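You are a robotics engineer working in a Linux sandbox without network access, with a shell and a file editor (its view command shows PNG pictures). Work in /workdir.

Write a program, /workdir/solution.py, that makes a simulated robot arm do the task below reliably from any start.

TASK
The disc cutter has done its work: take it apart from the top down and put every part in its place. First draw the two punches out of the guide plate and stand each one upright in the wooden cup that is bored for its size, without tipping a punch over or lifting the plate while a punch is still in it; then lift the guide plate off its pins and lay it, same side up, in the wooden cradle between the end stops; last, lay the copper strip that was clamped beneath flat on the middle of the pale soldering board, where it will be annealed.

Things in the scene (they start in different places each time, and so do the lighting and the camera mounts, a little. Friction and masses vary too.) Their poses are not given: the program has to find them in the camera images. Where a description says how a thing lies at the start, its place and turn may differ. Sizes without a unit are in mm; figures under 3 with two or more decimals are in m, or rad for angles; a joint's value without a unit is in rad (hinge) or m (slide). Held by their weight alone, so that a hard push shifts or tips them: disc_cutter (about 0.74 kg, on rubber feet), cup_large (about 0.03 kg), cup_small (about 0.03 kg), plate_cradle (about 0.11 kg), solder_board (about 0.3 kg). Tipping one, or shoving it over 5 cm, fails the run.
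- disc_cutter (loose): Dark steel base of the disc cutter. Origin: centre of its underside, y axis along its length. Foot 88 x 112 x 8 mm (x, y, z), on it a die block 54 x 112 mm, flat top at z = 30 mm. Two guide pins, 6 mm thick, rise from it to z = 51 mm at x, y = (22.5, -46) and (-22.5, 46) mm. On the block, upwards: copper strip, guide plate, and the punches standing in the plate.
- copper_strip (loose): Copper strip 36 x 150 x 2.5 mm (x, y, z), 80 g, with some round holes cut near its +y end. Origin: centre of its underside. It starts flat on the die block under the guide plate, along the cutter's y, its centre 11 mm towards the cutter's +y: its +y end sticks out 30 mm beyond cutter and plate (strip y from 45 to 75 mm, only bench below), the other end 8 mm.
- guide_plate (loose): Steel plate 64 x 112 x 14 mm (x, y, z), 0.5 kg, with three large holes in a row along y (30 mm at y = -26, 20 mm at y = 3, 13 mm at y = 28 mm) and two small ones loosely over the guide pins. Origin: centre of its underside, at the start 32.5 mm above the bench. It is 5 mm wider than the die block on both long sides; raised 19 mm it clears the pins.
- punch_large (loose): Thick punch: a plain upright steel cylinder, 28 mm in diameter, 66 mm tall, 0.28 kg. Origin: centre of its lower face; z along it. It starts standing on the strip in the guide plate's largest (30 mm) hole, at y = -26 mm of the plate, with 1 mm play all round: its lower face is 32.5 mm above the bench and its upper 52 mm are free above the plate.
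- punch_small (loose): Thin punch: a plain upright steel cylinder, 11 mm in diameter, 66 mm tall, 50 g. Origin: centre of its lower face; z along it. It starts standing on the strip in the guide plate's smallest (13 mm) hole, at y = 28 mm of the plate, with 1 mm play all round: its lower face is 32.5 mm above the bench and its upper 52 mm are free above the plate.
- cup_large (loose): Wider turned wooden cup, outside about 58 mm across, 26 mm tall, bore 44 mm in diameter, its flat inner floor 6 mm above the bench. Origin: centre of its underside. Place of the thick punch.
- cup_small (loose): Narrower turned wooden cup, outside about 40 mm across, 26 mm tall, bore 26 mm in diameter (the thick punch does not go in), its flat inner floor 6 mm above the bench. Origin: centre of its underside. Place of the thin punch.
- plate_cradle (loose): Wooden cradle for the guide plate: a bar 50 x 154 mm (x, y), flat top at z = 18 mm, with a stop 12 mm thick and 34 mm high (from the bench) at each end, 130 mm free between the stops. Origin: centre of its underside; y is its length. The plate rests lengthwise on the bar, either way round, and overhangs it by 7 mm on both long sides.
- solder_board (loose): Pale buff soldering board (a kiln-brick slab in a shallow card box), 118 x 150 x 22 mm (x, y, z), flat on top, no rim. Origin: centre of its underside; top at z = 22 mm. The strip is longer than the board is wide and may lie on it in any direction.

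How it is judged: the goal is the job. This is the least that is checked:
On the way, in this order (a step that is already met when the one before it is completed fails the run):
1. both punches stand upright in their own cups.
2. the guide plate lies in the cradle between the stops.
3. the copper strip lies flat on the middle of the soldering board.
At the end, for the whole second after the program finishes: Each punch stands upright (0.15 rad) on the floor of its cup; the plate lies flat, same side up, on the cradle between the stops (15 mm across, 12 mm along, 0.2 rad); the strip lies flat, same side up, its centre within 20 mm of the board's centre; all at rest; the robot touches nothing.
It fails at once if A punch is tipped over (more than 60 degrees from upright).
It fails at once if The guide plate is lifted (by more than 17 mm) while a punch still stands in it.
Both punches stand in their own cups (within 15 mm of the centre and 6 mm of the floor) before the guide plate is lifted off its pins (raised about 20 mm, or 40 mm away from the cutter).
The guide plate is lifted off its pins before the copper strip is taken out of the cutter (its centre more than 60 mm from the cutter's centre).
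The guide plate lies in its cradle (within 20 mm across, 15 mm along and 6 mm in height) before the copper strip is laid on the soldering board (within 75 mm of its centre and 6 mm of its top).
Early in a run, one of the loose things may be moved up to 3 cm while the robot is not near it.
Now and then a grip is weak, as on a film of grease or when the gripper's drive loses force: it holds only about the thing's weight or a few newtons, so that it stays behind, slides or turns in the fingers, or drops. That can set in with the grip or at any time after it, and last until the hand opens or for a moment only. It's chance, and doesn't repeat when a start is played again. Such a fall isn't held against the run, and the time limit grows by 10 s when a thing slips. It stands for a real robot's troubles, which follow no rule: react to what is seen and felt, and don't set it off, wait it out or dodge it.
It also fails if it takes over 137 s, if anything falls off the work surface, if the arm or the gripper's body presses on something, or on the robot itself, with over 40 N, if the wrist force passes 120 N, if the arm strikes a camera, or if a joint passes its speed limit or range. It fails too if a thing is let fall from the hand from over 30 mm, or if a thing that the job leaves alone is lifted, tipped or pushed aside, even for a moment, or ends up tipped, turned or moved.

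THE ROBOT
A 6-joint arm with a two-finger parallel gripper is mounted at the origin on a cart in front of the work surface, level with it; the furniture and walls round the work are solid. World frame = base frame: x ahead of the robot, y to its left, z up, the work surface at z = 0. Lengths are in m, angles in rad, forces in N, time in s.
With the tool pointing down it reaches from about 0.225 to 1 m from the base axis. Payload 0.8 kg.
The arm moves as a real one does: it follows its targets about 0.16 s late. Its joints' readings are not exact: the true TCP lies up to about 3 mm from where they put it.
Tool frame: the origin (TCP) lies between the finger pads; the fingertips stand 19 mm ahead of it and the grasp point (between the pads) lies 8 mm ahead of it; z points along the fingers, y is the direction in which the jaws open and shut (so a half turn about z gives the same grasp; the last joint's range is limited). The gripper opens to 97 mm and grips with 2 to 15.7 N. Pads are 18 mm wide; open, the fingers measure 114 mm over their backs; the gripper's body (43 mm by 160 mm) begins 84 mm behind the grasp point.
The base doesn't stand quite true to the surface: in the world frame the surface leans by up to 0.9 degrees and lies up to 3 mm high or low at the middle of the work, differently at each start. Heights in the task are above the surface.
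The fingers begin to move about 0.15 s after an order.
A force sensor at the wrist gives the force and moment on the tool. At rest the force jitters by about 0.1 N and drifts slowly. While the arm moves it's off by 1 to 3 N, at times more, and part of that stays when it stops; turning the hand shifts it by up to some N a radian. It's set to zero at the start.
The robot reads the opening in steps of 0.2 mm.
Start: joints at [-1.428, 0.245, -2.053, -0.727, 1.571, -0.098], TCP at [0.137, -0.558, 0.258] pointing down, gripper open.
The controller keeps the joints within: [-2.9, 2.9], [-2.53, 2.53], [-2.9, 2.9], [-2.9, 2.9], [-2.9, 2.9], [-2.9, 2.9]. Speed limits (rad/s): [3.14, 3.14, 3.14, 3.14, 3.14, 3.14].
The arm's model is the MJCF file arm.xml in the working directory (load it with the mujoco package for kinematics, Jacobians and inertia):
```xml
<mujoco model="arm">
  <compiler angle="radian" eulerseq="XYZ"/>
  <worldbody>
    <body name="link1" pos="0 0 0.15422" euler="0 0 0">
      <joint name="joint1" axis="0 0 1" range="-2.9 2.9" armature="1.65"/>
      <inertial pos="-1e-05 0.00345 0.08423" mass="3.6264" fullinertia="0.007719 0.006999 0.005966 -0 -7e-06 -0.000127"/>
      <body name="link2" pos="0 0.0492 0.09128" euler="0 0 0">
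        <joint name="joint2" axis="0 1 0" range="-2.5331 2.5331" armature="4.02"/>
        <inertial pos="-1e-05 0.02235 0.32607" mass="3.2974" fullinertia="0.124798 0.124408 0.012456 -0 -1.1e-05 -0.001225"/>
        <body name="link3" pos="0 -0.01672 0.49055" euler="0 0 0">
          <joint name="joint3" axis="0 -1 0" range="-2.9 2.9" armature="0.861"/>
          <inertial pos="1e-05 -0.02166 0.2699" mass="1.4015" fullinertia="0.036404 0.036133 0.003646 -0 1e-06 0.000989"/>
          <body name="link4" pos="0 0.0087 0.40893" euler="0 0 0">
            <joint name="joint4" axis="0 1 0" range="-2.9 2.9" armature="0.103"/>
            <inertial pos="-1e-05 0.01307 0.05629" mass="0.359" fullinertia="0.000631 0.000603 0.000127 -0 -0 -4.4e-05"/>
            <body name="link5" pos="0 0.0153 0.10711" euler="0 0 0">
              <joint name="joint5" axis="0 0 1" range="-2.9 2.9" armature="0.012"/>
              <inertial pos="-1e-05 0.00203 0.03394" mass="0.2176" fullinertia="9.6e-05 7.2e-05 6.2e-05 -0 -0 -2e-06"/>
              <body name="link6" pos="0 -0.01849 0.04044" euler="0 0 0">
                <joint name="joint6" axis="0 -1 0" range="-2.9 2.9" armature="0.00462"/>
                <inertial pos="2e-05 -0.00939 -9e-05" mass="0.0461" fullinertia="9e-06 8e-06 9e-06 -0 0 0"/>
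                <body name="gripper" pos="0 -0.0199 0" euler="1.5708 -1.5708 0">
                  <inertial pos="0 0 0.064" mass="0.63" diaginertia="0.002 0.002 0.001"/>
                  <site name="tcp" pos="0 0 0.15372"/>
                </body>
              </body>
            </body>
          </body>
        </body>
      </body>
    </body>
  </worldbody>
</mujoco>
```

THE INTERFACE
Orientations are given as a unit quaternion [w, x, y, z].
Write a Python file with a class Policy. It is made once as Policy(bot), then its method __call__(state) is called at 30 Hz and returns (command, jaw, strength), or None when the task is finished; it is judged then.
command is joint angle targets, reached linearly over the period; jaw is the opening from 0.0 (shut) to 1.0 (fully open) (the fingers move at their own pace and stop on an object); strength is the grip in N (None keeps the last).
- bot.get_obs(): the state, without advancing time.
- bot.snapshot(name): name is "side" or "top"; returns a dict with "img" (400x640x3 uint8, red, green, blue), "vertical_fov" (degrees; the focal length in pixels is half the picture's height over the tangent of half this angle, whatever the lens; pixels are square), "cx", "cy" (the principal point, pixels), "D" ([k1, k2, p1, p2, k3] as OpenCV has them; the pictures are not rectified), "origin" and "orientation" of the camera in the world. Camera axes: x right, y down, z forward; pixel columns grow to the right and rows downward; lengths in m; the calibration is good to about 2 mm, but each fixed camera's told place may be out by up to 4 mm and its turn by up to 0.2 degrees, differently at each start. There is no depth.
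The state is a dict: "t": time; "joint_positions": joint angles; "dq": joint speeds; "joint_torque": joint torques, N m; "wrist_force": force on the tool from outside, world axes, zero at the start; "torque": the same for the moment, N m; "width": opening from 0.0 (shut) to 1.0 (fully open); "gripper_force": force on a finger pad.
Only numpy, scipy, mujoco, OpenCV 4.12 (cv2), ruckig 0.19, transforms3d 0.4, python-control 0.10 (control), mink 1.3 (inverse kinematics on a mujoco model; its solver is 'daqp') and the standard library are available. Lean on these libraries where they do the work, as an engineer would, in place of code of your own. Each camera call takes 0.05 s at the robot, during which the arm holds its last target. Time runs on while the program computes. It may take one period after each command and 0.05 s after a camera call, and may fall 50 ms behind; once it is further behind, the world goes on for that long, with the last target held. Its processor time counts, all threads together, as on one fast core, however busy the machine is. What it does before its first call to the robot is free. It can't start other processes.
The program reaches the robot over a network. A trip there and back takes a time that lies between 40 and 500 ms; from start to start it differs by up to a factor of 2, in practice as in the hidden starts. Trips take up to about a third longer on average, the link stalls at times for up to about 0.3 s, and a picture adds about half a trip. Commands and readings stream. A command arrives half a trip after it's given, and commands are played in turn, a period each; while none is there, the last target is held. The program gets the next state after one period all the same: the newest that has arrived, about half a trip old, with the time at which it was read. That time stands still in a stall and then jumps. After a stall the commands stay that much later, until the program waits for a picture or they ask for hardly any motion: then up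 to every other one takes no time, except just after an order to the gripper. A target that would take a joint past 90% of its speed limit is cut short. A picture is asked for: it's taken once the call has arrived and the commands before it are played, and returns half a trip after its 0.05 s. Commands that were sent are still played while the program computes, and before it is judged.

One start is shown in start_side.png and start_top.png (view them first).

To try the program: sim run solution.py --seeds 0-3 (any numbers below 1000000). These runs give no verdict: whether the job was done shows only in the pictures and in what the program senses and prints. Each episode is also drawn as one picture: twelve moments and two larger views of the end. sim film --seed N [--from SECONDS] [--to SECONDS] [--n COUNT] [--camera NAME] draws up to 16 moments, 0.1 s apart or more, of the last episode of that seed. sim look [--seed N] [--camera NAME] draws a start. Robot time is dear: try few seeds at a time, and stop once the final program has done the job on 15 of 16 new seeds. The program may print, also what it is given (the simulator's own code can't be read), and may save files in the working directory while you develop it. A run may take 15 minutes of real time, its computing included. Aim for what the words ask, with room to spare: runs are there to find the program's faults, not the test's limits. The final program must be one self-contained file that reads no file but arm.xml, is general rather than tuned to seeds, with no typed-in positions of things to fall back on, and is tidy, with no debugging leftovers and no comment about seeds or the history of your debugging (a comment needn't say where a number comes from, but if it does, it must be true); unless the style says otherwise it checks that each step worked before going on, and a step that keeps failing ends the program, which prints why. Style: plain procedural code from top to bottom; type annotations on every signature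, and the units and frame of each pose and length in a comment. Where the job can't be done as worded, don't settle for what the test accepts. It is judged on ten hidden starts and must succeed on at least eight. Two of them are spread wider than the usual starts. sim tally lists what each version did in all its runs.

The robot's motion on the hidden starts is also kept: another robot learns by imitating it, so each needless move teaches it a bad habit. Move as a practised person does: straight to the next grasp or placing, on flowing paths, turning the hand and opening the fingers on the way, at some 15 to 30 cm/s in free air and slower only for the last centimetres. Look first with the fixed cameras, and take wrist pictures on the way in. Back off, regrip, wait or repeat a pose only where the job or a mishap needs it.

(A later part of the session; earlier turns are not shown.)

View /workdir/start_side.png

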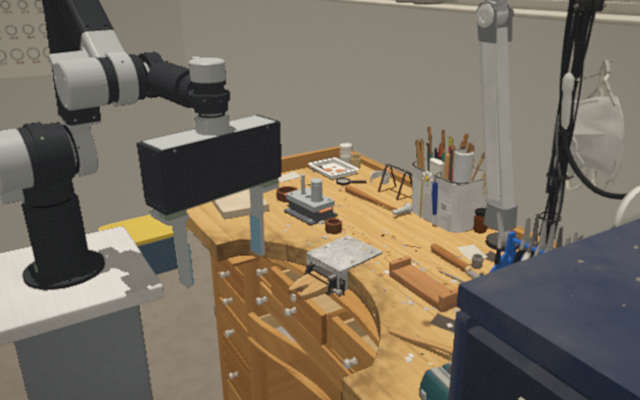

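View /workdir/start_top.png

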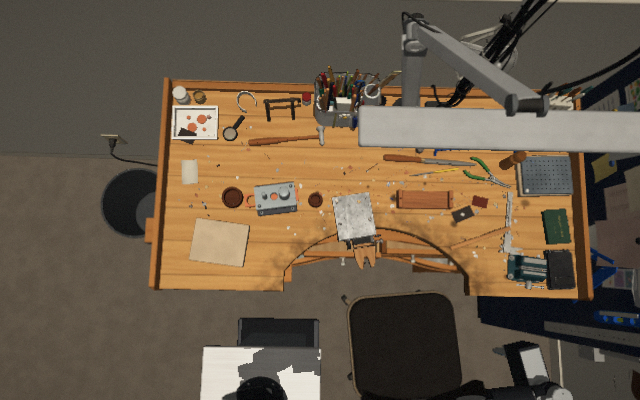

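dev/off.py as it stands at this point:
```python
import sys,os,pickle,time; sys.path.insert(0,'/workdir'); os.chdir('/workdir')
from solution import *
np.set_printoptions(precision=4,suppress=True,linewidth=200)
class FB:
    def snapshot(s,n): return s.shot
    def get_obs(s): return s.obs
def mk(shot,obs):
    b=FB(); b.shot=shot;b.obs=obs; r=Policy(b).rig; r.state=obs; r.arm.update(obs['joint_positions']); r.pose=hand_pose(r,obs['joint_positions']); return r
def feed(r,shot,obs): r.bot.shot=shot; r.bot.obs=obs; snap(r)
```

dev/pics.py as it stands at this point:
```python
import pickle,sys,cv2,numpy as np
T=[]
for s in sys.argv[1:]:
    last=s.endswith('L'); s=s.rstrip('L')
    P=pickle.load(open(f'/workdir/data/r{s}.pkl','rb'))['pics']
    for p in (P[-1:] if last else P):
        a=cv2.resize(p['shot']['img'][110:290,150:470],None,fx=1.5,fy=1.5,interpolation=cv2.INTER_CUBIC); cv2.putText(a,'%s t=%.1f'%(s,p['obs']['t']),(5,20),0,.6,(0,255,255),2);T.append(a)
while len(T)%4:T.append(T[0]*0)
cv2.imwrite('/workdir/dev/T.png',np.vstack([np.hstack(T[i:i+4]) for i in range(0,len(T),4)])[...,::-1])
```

```bash
cd /workdir/dev; OMP_NUM_THREADS=1 python - <<'E'
from off import *
for s in range(4):
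    D=pickle.load(open(f'data/r{s}.pkl','rb')); P=D['pics']; r=mk(P[0]['shot'],P[0]['obs']); survey(r); p0={k:v.copy() for k,v in r.poses.items()}
    for p in P[1:]:
        feed(r,p['shot'],p['obs']); out=''
        for k in HOMES+['plate','cutter','strip']:
            x,f=find(r.view,k,p0[k][2],near=p0[k]); vis=in_sight(r.view,k,p0[k])
            out+=' %s(%.0f %.0f f%.2f v%.2f)'%(k[-5:],*((x-p0[k])[:2]*1e3),f,vis) if x is not None else ' -'
        print(s,'%.1f'%p['obs']['t'],measure_offset(r),(r.offset[:2]*1e3).round(1) if r.offset is not None else None,out)
D=pickle.load(open(f'data/r0.pkl','rb'))
for l in D['log']:
    if 4.5<l[0]['t']<8.9: print('%.2f cmd %.1f z %.1f'%(l[0]['t'],l[1][2]*1e3,l[3][2]*1e3),((l[3]-l[1])[:2]*1e3).round(1),l[0]['wrist_force'].round(1),'%.1f %.1f'%(l[0]['width']*97,l[0]['gripper_force']))
E
python pics.py 1
```

View /workdir/dev/T.png

```text
0 3.8 True [-2.1  1.7]  large(0 0 f1.00 v1.00) small(9 13 f1.00 v1.00) radle(-0 0 f0.94 v1.00) board(0 0 f0.99 v1.00) plate(-11 3 f0.46 v0.25) utter(2 -0 f0.87 v0.36) strip(-0 -1 f0.65 v0.30)
0 4.8 True [-3.   1.7]  large(-0 -0 f0.91 v1.00) small(9 12 f1.00 v1.00) radle(-0 0 f0.94 v1.00) board(0 -0 f1.00 v0.97) plate(-6 3 f0.72 v0.19) utter(-1 0 f0.84 v0.27) strip(-1 16 f0.26 v0.24)
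0 9.2 True [-4.9  1.4]  - small(9 13 f0.96 v1.00) radle(-0 -0 f0.94 v1.00) board(-1 1 f0.61 v0.39) plate(-1 0 f0.96 v1.00) utter(-1 0 f0.95 v1.00) strip(-1 -1 f0.34 v1.00)
0 11.8 True [-3.5  1.4]  large(-0 0 f0.66 v1.00) small(9 13 f0.96 v1.00) radle(-0 -0 f0.94 v1.00) board(0 0 f1.00 v0.87) plate(-1 -0 f0.28 v0.35) utter(0 0 f0.98 v0.46) strip(-4 -32 f0.26 v0.33)
0 16.3 True [-2.9  2. ]  large(0 0 f0.68 v1.00) - radle(-0 0 f0.94 v1.00) board(0 -0 f0.99 v0.82) plate(-1 0 f0.96 v1.00) utter(-1 0 f0.94 v1.00) strip(-1 -1 f0.35 v1.00)
0 19.0 False [-2.9  2. ]  large(1 0 f0.70 v1.00) small(10 13 f0.79 v1.00) radle(-0 -0 f0.94 v1.00) board(0 0 f0.99 v0.59) plate(15 -3 f0.14 v0.43) utter(-1 1 f0.94 v0.53) strip(-1 -1 f0.64 v0.55)
0 24.7 True [-1.6  2.2]  large(-0 0 f0.73 v1.00) small(9 13 f0.83 v1.00) radle(1 0 f0.74 v0.45) board(0 0 f1.00 v1.00) plate(-35 29 f0.08 v1.00) utter(-1 -1 f0.68 v1.00) strip(-1 -0 f0.97 v1.00)
0 29.3 True [-2.8  1.7]  large(-0 0 f0.73 v1.00) small(9 13 f0.83 v1.00) radle(0 0 f0.48 v1.00) board(0 0 f1.00 v0.60) plate(-36 30 f0.08 v0.42) utter(-1 0 f0.66 v0.51) strip(-1 -0 f0.90 v0.55)
0 33.9 False [-2.8  1.7]  large(0 0 f0.77 v1.00) small(9 13 f0.83 v1.00) radle(0 0 f0.47 v1.00) board(-4 -0 f0.54 v0.49) plate(-35 28 f0.07 v1.00) utter(-1 -1 f0.89 v1.00) strip(-27 -26 f0.01 v1.00)
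0 35.7 False [-2.8  1.7]  large(-0 0 f0.68 v1.00) small(9 13 f0.83 v1.00) radle(-0 0 f0.48 v1.00) board(-3 -34 f0.42 v1.00) plate(-35 29 f0.08 v1.00) utter(-1 -1 f0.89 v1.00) strip(-28 -28 f0.02 v1.00)
1 4.0 True [ 3.5 -2.4]  large(-0 -0 f0.93 v1.00) small(0 0 f0.94 v1.00) radle(-0 -0 f1.00 v0.91) board(-0 -0 f0.93 v1.00) - utter(-1 -1 f0.97 v0.29) strip(-40 17 f0.09 v0.32)
1 5.9 True [ 3.3 -3.5]  large(-10 -18 f1.00 v0.65) small(-0 -0 f1.00 v1.00) radle(-0 -0 f0.99 v1.00) board(0 0 f0.91 v0.80) plate(0 -0 f0.99 v1.00) utter(-1 -1 f0.95 v1.00) strip(-1 -0 f0.36 v1.00)
1 8.1 True [ 2.2 -2.2]  large(-9 -18 f0.93 v1.00) small(-0 0 f0.88 v1.00) radle(0 -0 f1.00 v0.95) board(-0 -0 f0.93 v1.00) plate(41 39 f0.11 v0.18) utter(-3 1 f0.84 v0.26) strip(-31 1 f0.09 v0.32)
1 12.3 True [ 3.  -2.8]  - small(0 0 f0.88 v1.00) radle(-0 -0 f0.99 v0.97) board(-0 0 f0.93 v1.00) plate(-1 -0 f0.99 v1.00) utter(-1 -1 f0.94 v1.00) strip(-4 -1 f0.36 v1.00)
1 15.0 True [ 2.5 -2.4]  large(-9 -19 f0.79 v1.00) small(0 0 f0.91 v1.00) radle(0 -1 f1.00 v0.58) board(-0 -0 f0.93 v1.00) plate(11 -17 f0.15 v0.32) utter(-0 -1 f0.95 v0.37) strip(10 -1 f0.55 v0.28)
1 19.4 True [ 1.3 -2.5]  large(-9 -19 f0.81 v1.00) small(0 2 f0.91 v0.29) radle(-0 0 f1.00 v0.79) board(0 -0 f0.93 v1.00) plate(-1 -0 f0.99 v1.00) utter(-1 -1 f0.94 v1.00) strip(-4 -1 f0.33 v1.00)
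1 22.0 True [ 2.7 -3.5]  large(-9 -19 f0.81 v1.00) small(0 1 f0.75 v1.00) radle(-0 1 f0.93 v0.40) board(-0 -0 f0.93 v1.00) plate(-0 -1 f0.86 v0.31) utter(-0 -2 f0.80 v0.44) strip(-1 -0 f0.74 v0.43)
1 26.2 True [ 0.9 -3.6]  large(-9 -19 f0.79 v1.00) small(1 0 f0.66 v1.00) radle(0 -0 f0.76 v0.55) board(-0 -0 f0.93 v1.00) plate(-32 -24 f0.03 v1.00) utter(-2 -1 f0.71 v1.00) strip(-2 -0 f1.00 v1.00)
1 30.4 True [ 4.  -2.6]  large(-9 -19 f0.81 v1.00) small(0 1 f0.69 v1.00) radle(-8 44 f0.20 v0.40) board(-0 0 f0.93 v1.00) - utter(-3 -0 f0.71 v0.45) strip(-1 -0 f0.98 v0.43)
1 35.9 True [ 5.6 -3.8]  large(-9 -19 f0.81 v1.00) small(-0 1 f0.78 v1.00) radle(0 -0 f0.54 v1.00) board(37 -42 f0.13 v0.30) plate(4 -0 f0.01 v1.00) utter(-2 -1 f0.93 v1.00) -
1 37.8 True [ 3.8 -2.8]  large(-9 -19 f0.71 v1.00) small(0 0 f0.75 v1.00) radle(0 0 f0.54 v1.00) board(-8 -1 f0.87 v0.78) plate(-29 -21 f0.08 v1.00) utter(-2 -1 f0.95 v1.00) -
2 3.8 True [-2.6  1.1]  large(0 -0 f0.82 v1.00) small(-0 0 f0.88 v1.00) radle(9 27 f0.98 v0.61) board(-0 0 f0.95 v1.00) plate(-9 4 f0.51 v0.23) utter(-1 2 f0.91 v0.32) strip(5 22 f0.23 v0.26)
2 4.9 True [-3.5  0.7]  large(0 -1 f0.77 v1.00) small(0 0 f0.88 v1.00) radle(10 27 f0.96 v0.62) board(-0 0 f0.95 v1.00) plate(-9 2 f0.57 v0.17) utter(-4 3 f0.74 v0.26) strip(6 23 f0.30 v0.21)
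2 9.4 True [-4.5  0.2]  large(-1 1 f0.92 v0.14) small(-0 -0 f0.83 v1.00) radle(10 28 f0.81 v0.70) board(-0 0 f0.96 v1.00) plate(-1 0 f0.83 v1.00) utter(-0 1 f0.99 v1.00) strip(-11 -40 f0.18 v1.00)
2 11.8 True [-4.1  0.3]  large(0 -0 f0.61 v1.00) small(0 0 f0.88 v1.00) radle(9 27 f1.00 v0.45) board(-0 0 f0.96 v1.00) plate(-2 0 f0.75 v0.40) utter(0 1 f0.91 v0.50) strip(16 10 f0.30 v0.36)
2 16.3 True [-3.8  1.5]  large(-0 -0 f0.59 v1.00) - radle(10 27 f0.97 v0.45) board(-0 0 f0.72 v1.00) plate(-1 0 f0.99 v1.00) utter(-0 1 f0.99 v1.00) strip(-0 0 f0.27 v1.00)
2 19.2 False [-3.8  1.5]  large(0 0 f0.59 v1.00) small(0 -0 f0.71 v1.00) radle(9 27 f1.00 v0.56) board(-0 0 f0.95 v1.00) plate(-9 7 f0.31 v0.37) utter(0 2 f0.86 v0.48) strip(0 -0 f0.49 v0.52)
2 23.1 True [-5.3 -1.5]  large(0 0 f0.61 v1.00) small(0 0 f0.71 v1.00) radle(8 28 f0.36 v0.58) board(-0 0 f0.95 v1.00) plate(8 -42 f0.11 v1.00) utter(-1 -0 f0.69 v1.00) strip(-1 0 f0.92 v1.00)
2 26.9 False [-5.3 -1.5]  large(0 -0 f0.61 v1.00) small(0 -0 f0.67 v1.00) radle(4 30 f0.34 v0.52) board(-0 0 f0.95 v1.00) plate(31 20 f0.15 v0.44) utter(-1 1 f0.65 v0.53) strip(-1 -0 f0.89 v0.51)
2 32.7 True [-0.5 -0.4]  large(1 1 f0.59 v1.00) small(1 0 f0.75 v1.00) radle(9 28 f0.48 v1.00) board(2 -3 f0.67 v0.26) plate(8 -42 f0.11 v1.00) utter(-1 -1 f0.94 v1.00) -
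2 36.0 True [-2.2  1. ]  large(-4 -15 f0.14 v1.00) small(-6 -8 f0.40 v0.36) radle(10 27 f0.38 v1.00) board(6 0 f0.67 v1.00) plate(8 -43 f0.07 v1.00) utter(-1 -1 f0.94 v1.00) strip(16 -23 f0.05 v1.00)
3 3.7 True [0.8 3.8]  large(0 0 f1.00 v1.00) small(-0 -0 f0.96 v1.00) radle(0 -0 f0.97 v1.00) board(-0 -0 f0.98 v1.00) plate(-15 -1 f0.48 v0.24) utter(2 -0 f0.95 v0.31) strip(-1 -1 f0.78 v0.31)
3 4.9 True [-0.4  4.2]  large(-20 0 f1.00 v1.00) small(-0 -0 f0.96 v1.00) radle(0 -1 f0.95 v1.00) board(-0 -0 f0.97 v1.00) plate(-10 1 f0.58 v0.21) utter(3 -1 f0.90 v0.27) strip(-2 -1 f0.75 v0.31)
3 9.3 True [-0.6  4.5]  - small(-0 -0 f0.96 v1.00) radle(0 -1 f0.94 v1.00) board(-0 0 f0.91 v1.00) plate(-1 -0 f1.00 v1.00) utter(-0 -0 f0.98 v1.00) strip(-3 0 f0.35 v1.00)
3 12.0 True [-0.3  4. ]  large(-20 0 f0.80 v1.00) small(-0 0 f0.92 v1.00) radle(0 -0 f0.96 v1.00) board(-0 -0 f0.96 v1.00) plate(-1 -1 f0.85 v0.30) utter(1 -1 f0.96 v0.35) strip(13 0 f0.48 v0.33)
3 15.8 True [-0.6  4.5]  large(-20 0 f0.80 v1.00) - radle(0 0 f0.87 v0.79) board(-0 0 f0.97 v1.00) plate(-1 -0 f1.00 v1.00) utter(-0 -0 f0.97 v1.00) strip(-2 -0 f0.35 v1.00)
3 20.0 False [-0.6  4.5]  large(-20 1 f0.80 v1.00) small(1 3 f1.00 v0.40) radle(-0 -0 f0.75 v0.52) board(-0 0 f0.97 v1.00) plate(-1 -0 f1.00 v1.00) utter(-0 -0 f0.98 v1.00) strip(-3 -0 f0.34 v1.00)
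3 23.4 False [-0.6  4.5]  large(-20 0 f0.80 v1.00) small(-0 0 f0.92 v1.00) radle(0 -0 f0.96 v1.00) board(-0 0 f0.98 v1.00) plate(-1 -0 f1.00 v1.00) utter(-0 -0 f0.99 v1.00) strip(-2 -0 f0.34 v1.00)
3 26.4 True [-1.2  3.8]  large(-20 0 f0.80 v1.00) small(-0 0 f0.92 v1.00) radle(0 -0 f0.96 v1.00) board(-0 0 f0.96 v1.00) plate(-2 -1 f0.79 v0.31) utter(1 -1 f1.00 v0.36) strip(13 0 f0.46 v0.33)
3 30.8 True [-1.3  4. ]  large(-19 0 f0.80 v1.00) small(1 1 f0.80 v0.30) radle(1 0 f0.87 v0.52) board(-0 0 f0.97 v1.00) plate(-1 -0 f1.00 v1.00) utter(-0 -0 f0.96 v1.00) strip(-2 -0 f0.33 v1.00)
3 33.6 True [-1.  3.]  large(-19 0 f0.77 v1.00) small(0 -0 f0.76 v1.00) radle(0 -0 f0.94 v1.00) board(-0 -0 f0.96 v1.00) plate(-1 0 f1.00 v0.36) utter(0 -1 f1.00 v0.46) strip(-1 -0 f0.65 v0.48)
3 38.0 False [-1.  3.]  large(-20 0 f0.80 v1.00) small(-4 -4 f0.50 v0.34) radle(-1 -0 f0.59 v0.49) board(-0 -0 f0.97 v1.00) plate(41 0 f0.01 v1.00) utter(-1 -1 f0.74 v1.00) strip(-2 0 f0.97 v1.00)
3 42.2 True [0.2 3.7]  large(-20 0 f0.80 v1.00) small(0 -0 f0.80 v1.00) radle(0 -0 f0.49 v1.00) board(-0 -0 f0.96 v1.00) - utter(-2 0 f0.67 v0.49) strip(-2 0 f1.00 v0.48)
3 47.8 True [1.2 3.6]  large(-20 0 f0.77 v1.00) small(1 0 f0.72 v1.00) radle(0 -0 f0.48 v1.00) board(8 -1 f0.71 v0.25) plate(20 -4 f0.02 v1.00) utter(-6 -1 f0.99 v1.00) -
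3 50.0 True [0.4 4.7]  large(-20 0 f0.61 v0.74) small(0 -0 f0.80 v1.00) radle(0 -0 f0.49 v1.00) board(7 1 f0.87 v1.00) plate(42 9 f0.01 v1.00) utter(-6 -1 f0.99 v1.00) -
4.53 cmd 68.5 z 88.5 [ 1.6 -0.3] [-3.3 -0.4 -0.5] 52.0 0.0
4.53 cmd 68.5 z 87.3 [ 1.5 -0.3] [-3.3 -0.3 -0.6] 52.0 0.0
4.93 cmd 68.5 z 68.8 [0.3 0. ] [-3.7 -0.9 -0.1] 40.6 0.0
4.97 cmd 68.5 z 68.8 [0.3 0. ] [-3.7 -1.  -0. ] 35.9 0.0
4.97 cmd 68.5 z 68.7 [0.3 0. ] [-3.8 -1.  -0.2] 34.6 0.0
5.01 cmd 68.5 z 68.7 [0.3 0.1] [-3.7 -1.  -0.1] 29.9 0.0
5.07 cmd 68.5 z 68.8 [ 0.3 -0. ] [-3.6 -1.1  0. ] 27.8 15.7
5.12 cmd 68.7 z 68.8 [ 0.3 -0. ] [-3.7 -1.   0.3] 27.8 15.7
5.15 cmd 69.2 z 68.8 [ 0.3 -0. ] [-3.9 -1.   0.2] 27.8 15.7
5.17 cmd 70.2 z 68.8 [ 0.3 -0. ] [-3.9 -1.1  0.3] 27.8 15.7
5.21 cmd 71.6 z 68.8 [ 0.3 -0. ] [-3.8 -1.   0.3] 27.8 15.7
5.24 cmd 73.2 z 68.8 [ 0.3 -0. ] [-3.8 -1.   0.4] 27.8 15.7
5.28 cmd 74.9 z 68.8 [ 0.3 -0. ] [-3.8 -1.   0.4] 27.8 15.7
5.31 cmd 76.6 z 68.8 [ 0.3 -0. ] [-3.8 -1.   0.3] 27.8 15.7
5.34 cmd 78.2 z 68.8 [ 0.3 -0. ] [-3.8 -1.   0.4] 27.8 15.7
5.38 cmd 79.8 z 68.8 [ 0.3 -0. ] [-3.8 -1.   0.4] 27.8 15.7
5.41 cmd 81.4 z 68.8 [ 0.3 -0. ] [-3.8 -0.9  0.4] 27.8 15.7
5.44 cmd 82.9 z 68.8 [ 0.3 -0. ] [-3.9 -1.   0.4] 27.8 15.7
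5.47 cmd 84.5 z 68.8 [ 0.3 -0. ] [-3.8 -1.   0.4] 27.8 15.7
5.52 cmd 86.6 z 68.7 [ 0.3 -0. ] [-3.4 -1.4  2.1] 27.8 15.7
5.55 cmd 89.4 z 68.7 [0. 0.] [-2.  -1.3  3. ] 27.8 15.7
5.58 cmd 93.1 z 68.8 [-0.5  0.2] [-2.9 -1.2  0.5] 27.8 15.7
5.61 cmd 97.6 z 69.0 [-1.4  0.4] [-2.8 -1.1 -3.3] 27.8 15.7
5.63 cmd 102.7 z 69.6 [-1.8  0.5] [-3.3 -1.2 -4. ] 27.8 15.7
5.67 cmd 108.3 z 71.0 [-1.9  0.5] [-1.9 -1.7 -3. ] 27.8 15.7
5.70 cmd 114.2 z 72.9 [-1.9  0.5] [-2.2 -1.8 -3.1] 27.8 15.7
5.73 cmd 120.2 z 74.8 [-2.   0.6] [-1.7 -1.9 -2.7] 27.8 15.7
5.78 cmd 126.1 z 77.4 [-2.1  0.6] [-2.  -2.1 -3.2] 27.8 15.7
5.82 cmd 131.9 z 80.0 [-2.2  0.6] [-1.6 -2.1 -3.3] 27.8 15.7
5.85 cmd 137.4 z 82.3 [-2.5  0.7] [-1.3 -2.1 -3.7] 27.8 15.7
5.87 cmd 142.5 z 83.5 [-2.7  0.7] [-3.2 -1.6 -2.2] 27.8 15.7
5.90 cmd 146.8 z 85.8 [-3.4  0.5] [-3.6 -1.7 -2.9] 27.8 15.7
5.93 cmd 150.3 z 88.6 [-4.  -0.1] [-2.8 -0.6 -2.9] 27.8 15.7
5.95 cmd 152.9 z 90.2 [-4.4 -1.4] [-2.9 -0.9 -2.9] 27.8 15.7
5.98 cmd 154.6 z 93.9 [-5.  -3.4] [-3.6 -0.5 -3.2] 27.8 15.7
6.04 cmd 155.7 z 102.3 [-5.1 -6.4] [-3.3 -1.1 -2.9] 27.8 15.7
6.07 cmd 156.3 z 106.4 [ -5.1 -10.5] [-3.7 -0.3 -2.8] 27.8 15.7
6.10 cmd 156.5 z 112.2 [ -5.1 -15.6] [-3.4 -0.5 -2.6] 27.8 15.7
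6.13 cmd 156.5 z 118.1 [ -5.1 -21.7] [-4.3 -1.2 -2.8] 27.8 15.7
6.17 cmd 156.5 z 123.9 [ -5.2 -28.8] [-4.1 -1.3 -2.2] 27.8 15.7
6.21 cmd 156.5 z 131.0 [ -5.4 -36.6] [-4.3 -1.4 -2.2] 27.8 15.7
6.24 cmd 156.5 z 136.2 [ -5.6 -45.1] [-4.3 -1.3 -2.2] 27.8 15.7
6.28 cmd 156.5 z 140.8 [ -5.9 -53.8] [-4.5 -1.3 -2.3] 27.8 15.7
6.31 cmd 156.5 z 144.9 [ -6.1 -62.3] [-4.6 -2.  -2.4] 27.8 15.7
6.35 cmd 156.5 z 149.0 [ -6.  -70.1] [-4.1 -1.8 -1.8] 27.8 15.7
6.38 cmd 156.5 z 151.4 [ -6.  -77.3] [-3.8 -2.  -2.2] 27.8 15.7
6.42 cmd 156.5 z 153.2 [ -5.9 -83.8] [-4.6 -1.7 -2.7] 27.8 15.7
6.44 cmd 156.5 z 154.0 [ -6.  -90.3] [-4.  -1.9 -2.8] 27.8 15.7
6.47 cmd 156.5 z 154.6 [ -6.2 -96.3] [-4.6 -2.3 -2.7] 27.8 15.7
6.50 cmd 156.5 z 155.2 [  -6.  -100.4] [-4.9 -2.2 -3.1] 27.8 15.7
6.54 cmd 156.5 z 155.8 [  -5.3 -102. ] [-4.6 -2.6 -2.7] 27.8 15.7
6.58 cmd 156.5 z 156.2 [  -4.9 -104.3] [-4.5 -2.1 -2.7] 27.8 15.7
6.61 cmd 156.5 z 156.6 [  -4.4 -105.9] [-4.2 -1.8 -2.8] 27.8 15.7
6.65 cmd 156.5 z 157.0 [  -3.8 -104.8] [-2.8 -1.9 -2.9] 27.8 15.7
6.68 cmd 156.5 z 157.2 [  -3.5 -105.3] [-2.2 -1.5 -2. ] 27.8 15.7
6.71 cmd 156.5 z 157.3 [  -3.5 -107.9] [-2.4 -1.3 -1.7] 27.8 15.7
6.74 cmd 156.5 z 157.4 [  -3.4 -108.1] [-3.7 -1.5 -2.2] 27.8 15.7
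6.78 cmd 156.5 z 157.3 [  -3.4 -105.8] [-4.  -1.8 -3.2] 27.8 15.7
6.82 cmd 156.5 z 157.4 [  -3.6 -105.8] [-3.3 -1.7 -2.9] 27.8 15.7
6.84 cmd 156.5 z 157.3 [  -4.1 -107.9] [-2.9 -1.6 -1.8] 27.8 15.7
6.88 cmd 156.5 z 157.2 [  -4.8 -107.3] [-3.  -1.4 -1.7] 27.8 15.7
6.90 cmd 156.5 z 157.1 [  -5.4 -108.5] [-4.1 -1.2 -1.2] 27.8 15.7
6.93 cmd 156.5 z 157.1 [  -6.  -106.8] [-4.  -0.9 -2.4] 27.8 15.7
6.97 cmd 156.5 z 157.7 [  -6.2 -101.9] [-3.8 -1.1 -2.5] 27.8 15.7
7.01 cmd 156.4 z 158.6 [ -5.9 -98.3] [-4.  -0.8 -1.7] 27.8 15.7
7.04 cmd 156.2 z 159.7 [ -5.4 -93.9] [-3.9 -1.7 -1.3] 27.8 15.7
7.08 cmd 155.5 z 160.5 [ -5.  -88.3] [-3.8 -1.2 -2.6] 27.8 15.7
7.11 cmd 154.3 z 160.9 [ -4.6 -81.9] [-3.9 -0.5 -1.9] 27.8 15.7
7.14 cmd 152.4 z 161.1 [ -4.2 -74.5] [-4.  -0.5 -1.2] 27.8 15.7
7.14 cmd 149.6 z 161.1 [ -4.3 -75.7] [-4.  -0.5 -1.2] 27.8 15.7
7.17 cmd 145.9 z 161.2 [ -4.  -69.5] [-3.6  0.2 -1.2] 27.8 15.7
7.20 cmd 141.3 z 161.3 [ -3.5 -60.7] [-4.1 -0.9 -2.4] 27.8 15.7
7.24 cmd 136.2 z 161.3 [ -3.  -49.8] [-3.5 -0.3 -3.6] 27.8 15.7
7.32 cmd 130.6 z 161.2 [ -2.3 -31.9] [-3.2 -0.  -2.6] 27.8 15.7
7.33 cmd 124.7 z 161.2 [ -2.1 -28.4] [-3.3 -0.8 -2.8] 27.8 15.7
7.37 cmd 118.8 z 161.1 [ -1.8 -22. ] [-3.4 -0.2 -2.4] 27.8 15.7
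7.40 cmd 112.8 z 160.8 [ -1.4 -16.3] [-4.   0.  -1.6] 27.8 15.7
7.43 cmd 106.8 z 160.1 [ -1.  -11.6] [-3.7  0.2 -2.1] 27.8 15.7
7.47 cmd 100.8 z 158.6 [-0.9 -8. ] [-3.8  0.3 -2. ] 27.8 15.7
7.50 cmd 94.8 z 156.3 [-1.  -5.2] [-4.  -0.2 -2.2] 27.8 15.7
7.53 cmd 88.9 z 153.5 [-0.7 -3.2] [-3.7 -0.1 -2.2] 27.8 15.7
7.57 cmd 83.4 z 150.3 [-0.2 -1.8] [-3.8 -0.4 -2.8] 27.8 15.7
7.62 cmd 78.4 z 144.6 [ 1.3 -0.5] [-3.9 -0.8 -2.7] 27.8 15.7
7.65 cmd 74.0 z 140.3 [ 2.6 -0. ] [-4.4 -1.2 -2.6] 27.8 15.7
7.68 cmd 70.3 z 135.6 [3.7 0.3] [-4.2 -0.9 -1.9] 27.8 15.7
7.72 cmd 67.4 z 130.4 [4.5 0.5] [-3.5 -0.5 -2.5] 27.8 15.7
7.75 cmd 64.9 z 124.7 [4.8 0.5] [-4.1 -0.8 -2. ] 27.8 15.7
7.78 cmd 62.6 z 118.7 [4.8 0.5] [-3.3 -0.3 -2.7] 27.8 15.7
7.80 cmd 60.6 z 115.7 [4.7 0.5] [-3.5 -0.4 -2.4] 27.8 15.7
7.83 cmd 58.7 z 109.6 [4.6 0.5] [-3.5 -0.4 -2.6] 27.8 15.7
7.88 cmd 57.0 z 100.5 [4.5 0.5] [-3.6 -0.3 -2. ] 27.8 15.7
7.92 cmd 55.3 z 94.7 [4.4 0.5] [-3.9  0.4 -2.1] 27.8 15.7
7.95 cmd 53.6 z 89.1 [4.3 0.5] [-4.1 -0.7 -2.5] 27.8 15.7
7.97 cmd 52.1 z 85.2 [4.1 0.4] [-4.2 -1.1 -3.2] 27.8 15.7
8.01 cmd 50.7 z 80.4 [4.  0.4] [-3.9 -1.4 -3.3] 27.8 15.7
8.03 cmd 49.7 z 77.2 [3.8 0.4] [-3.6 -1.3 -3.4] 27.8 15.7
8.05 cmd 49.2 z 75.2 [3.6 0.4] [-3.8 -0.6 -3.5] 27.8 15.7
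8.08 cmd 48.8 z 71.5 [3.2 0.3] [-3.6 -0.5 -2.8] 27.8 15.7
8.14 cmd 48.5 z 66.1 [2.4 0.2] [-4.3 -1.2 -2.9] 27.8 15.7
8.18 cmd 48.2 z 63.0 [2.  0.1] [-3.9 -0.7 -2.8] 27.8 15.7
8.22 cmd 47.9 z 60.8 [1.7 0.1] [-4.1 -0.7 -2.6] 27.8 15.7
8.22 cmd 47.6 z 60.3 [1.7 0. ] [-4.  -0.7 -2.4] 27.8 15.7
8.25 cmd 47.3 z 58.9 [1.5 0. ] [-3.7 -1.4 -2.7] 28.0 6.9
8.28 cmd 47.0 z 57.1 [ 1.4 -0. ] [-3.5 -0.9 -2.8] 28.0 7.0
8.34 cmd 46.7 z 54.1 [ 1.1 -0.1] [-3.9 -1.3 -2.2] 28.0 7.0
8.38 cmd 46.4 z 52.7 [ 0.9 -0.1] [-3.9 -1.4 -2.9] 28.0 7.0
8.41 cmd 46.1 z 51.4 [ 0.7 -0.1] [-3.8 -1.  -2.7] 28.0 7.0
8.42 cmd 45.8 z 51.2 [ 0.7 -0.1] [-4.  -1.  -2.7] 28.0 7.0
8.45 cmd 45.5 z 50.3 [ 0.5 -0.2] [-4.  -1.  -2.7] 28.0 7.0
8.50 cmd 45.2 z 49.7 [ 0.7 -0.2] [-4.6 -1.8  1.7] 28.0 7.0
8.53 cmd 45.2 z 49.7 [ 1.  -0.1] [-5.1 -1.7  2.1] 28.0 7.0
8.57 cmd 45.4 z 49.6 [1.1 0. ] [-5.1 -1.9  3.6] 28.0 7.0
8.60 cmd 45.9 z 49.6 [1.3 0.2] [-5.3 -2.3  5. ] 28.0 7.0
8.64 cmd 46.7 z 49.6 [1.5 0.2] [-6.2 -2.6  7.4] 28.0 7.0
8.68 cmd 47.7 z 49.6 [1.6 0.2] [-6.4 -2.5  8.5] 28.0 7.0
8.71 cmd 48.5 z 49.6 [1.8 0.3] [-6.7 -2.6 10. ] 28.0 7.0
8.74 cmd 49.2 z 49.5 [2.  0.4] [-6.9 -2.5 11. ] 28.0 7.0
8.75 cmd 49.6 z 49.5 [2.  0.4] [-6.9 -2.4 11.2] 28.0 7.0
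8.78 cmd 49.6 z 49.5 [2.2 0.4] [-7.  -2.5 12.3] 28.0 7.0
8.85 cmd 49.7 z 49.5 [2.4 0.4] [-7.6 -2.6 13. ] 28.0 7.0
8.88 cmd 49.7 z 49.5 [2.4 0.4] [-7.7 -2.7 13.7] 28.0 7.0
```

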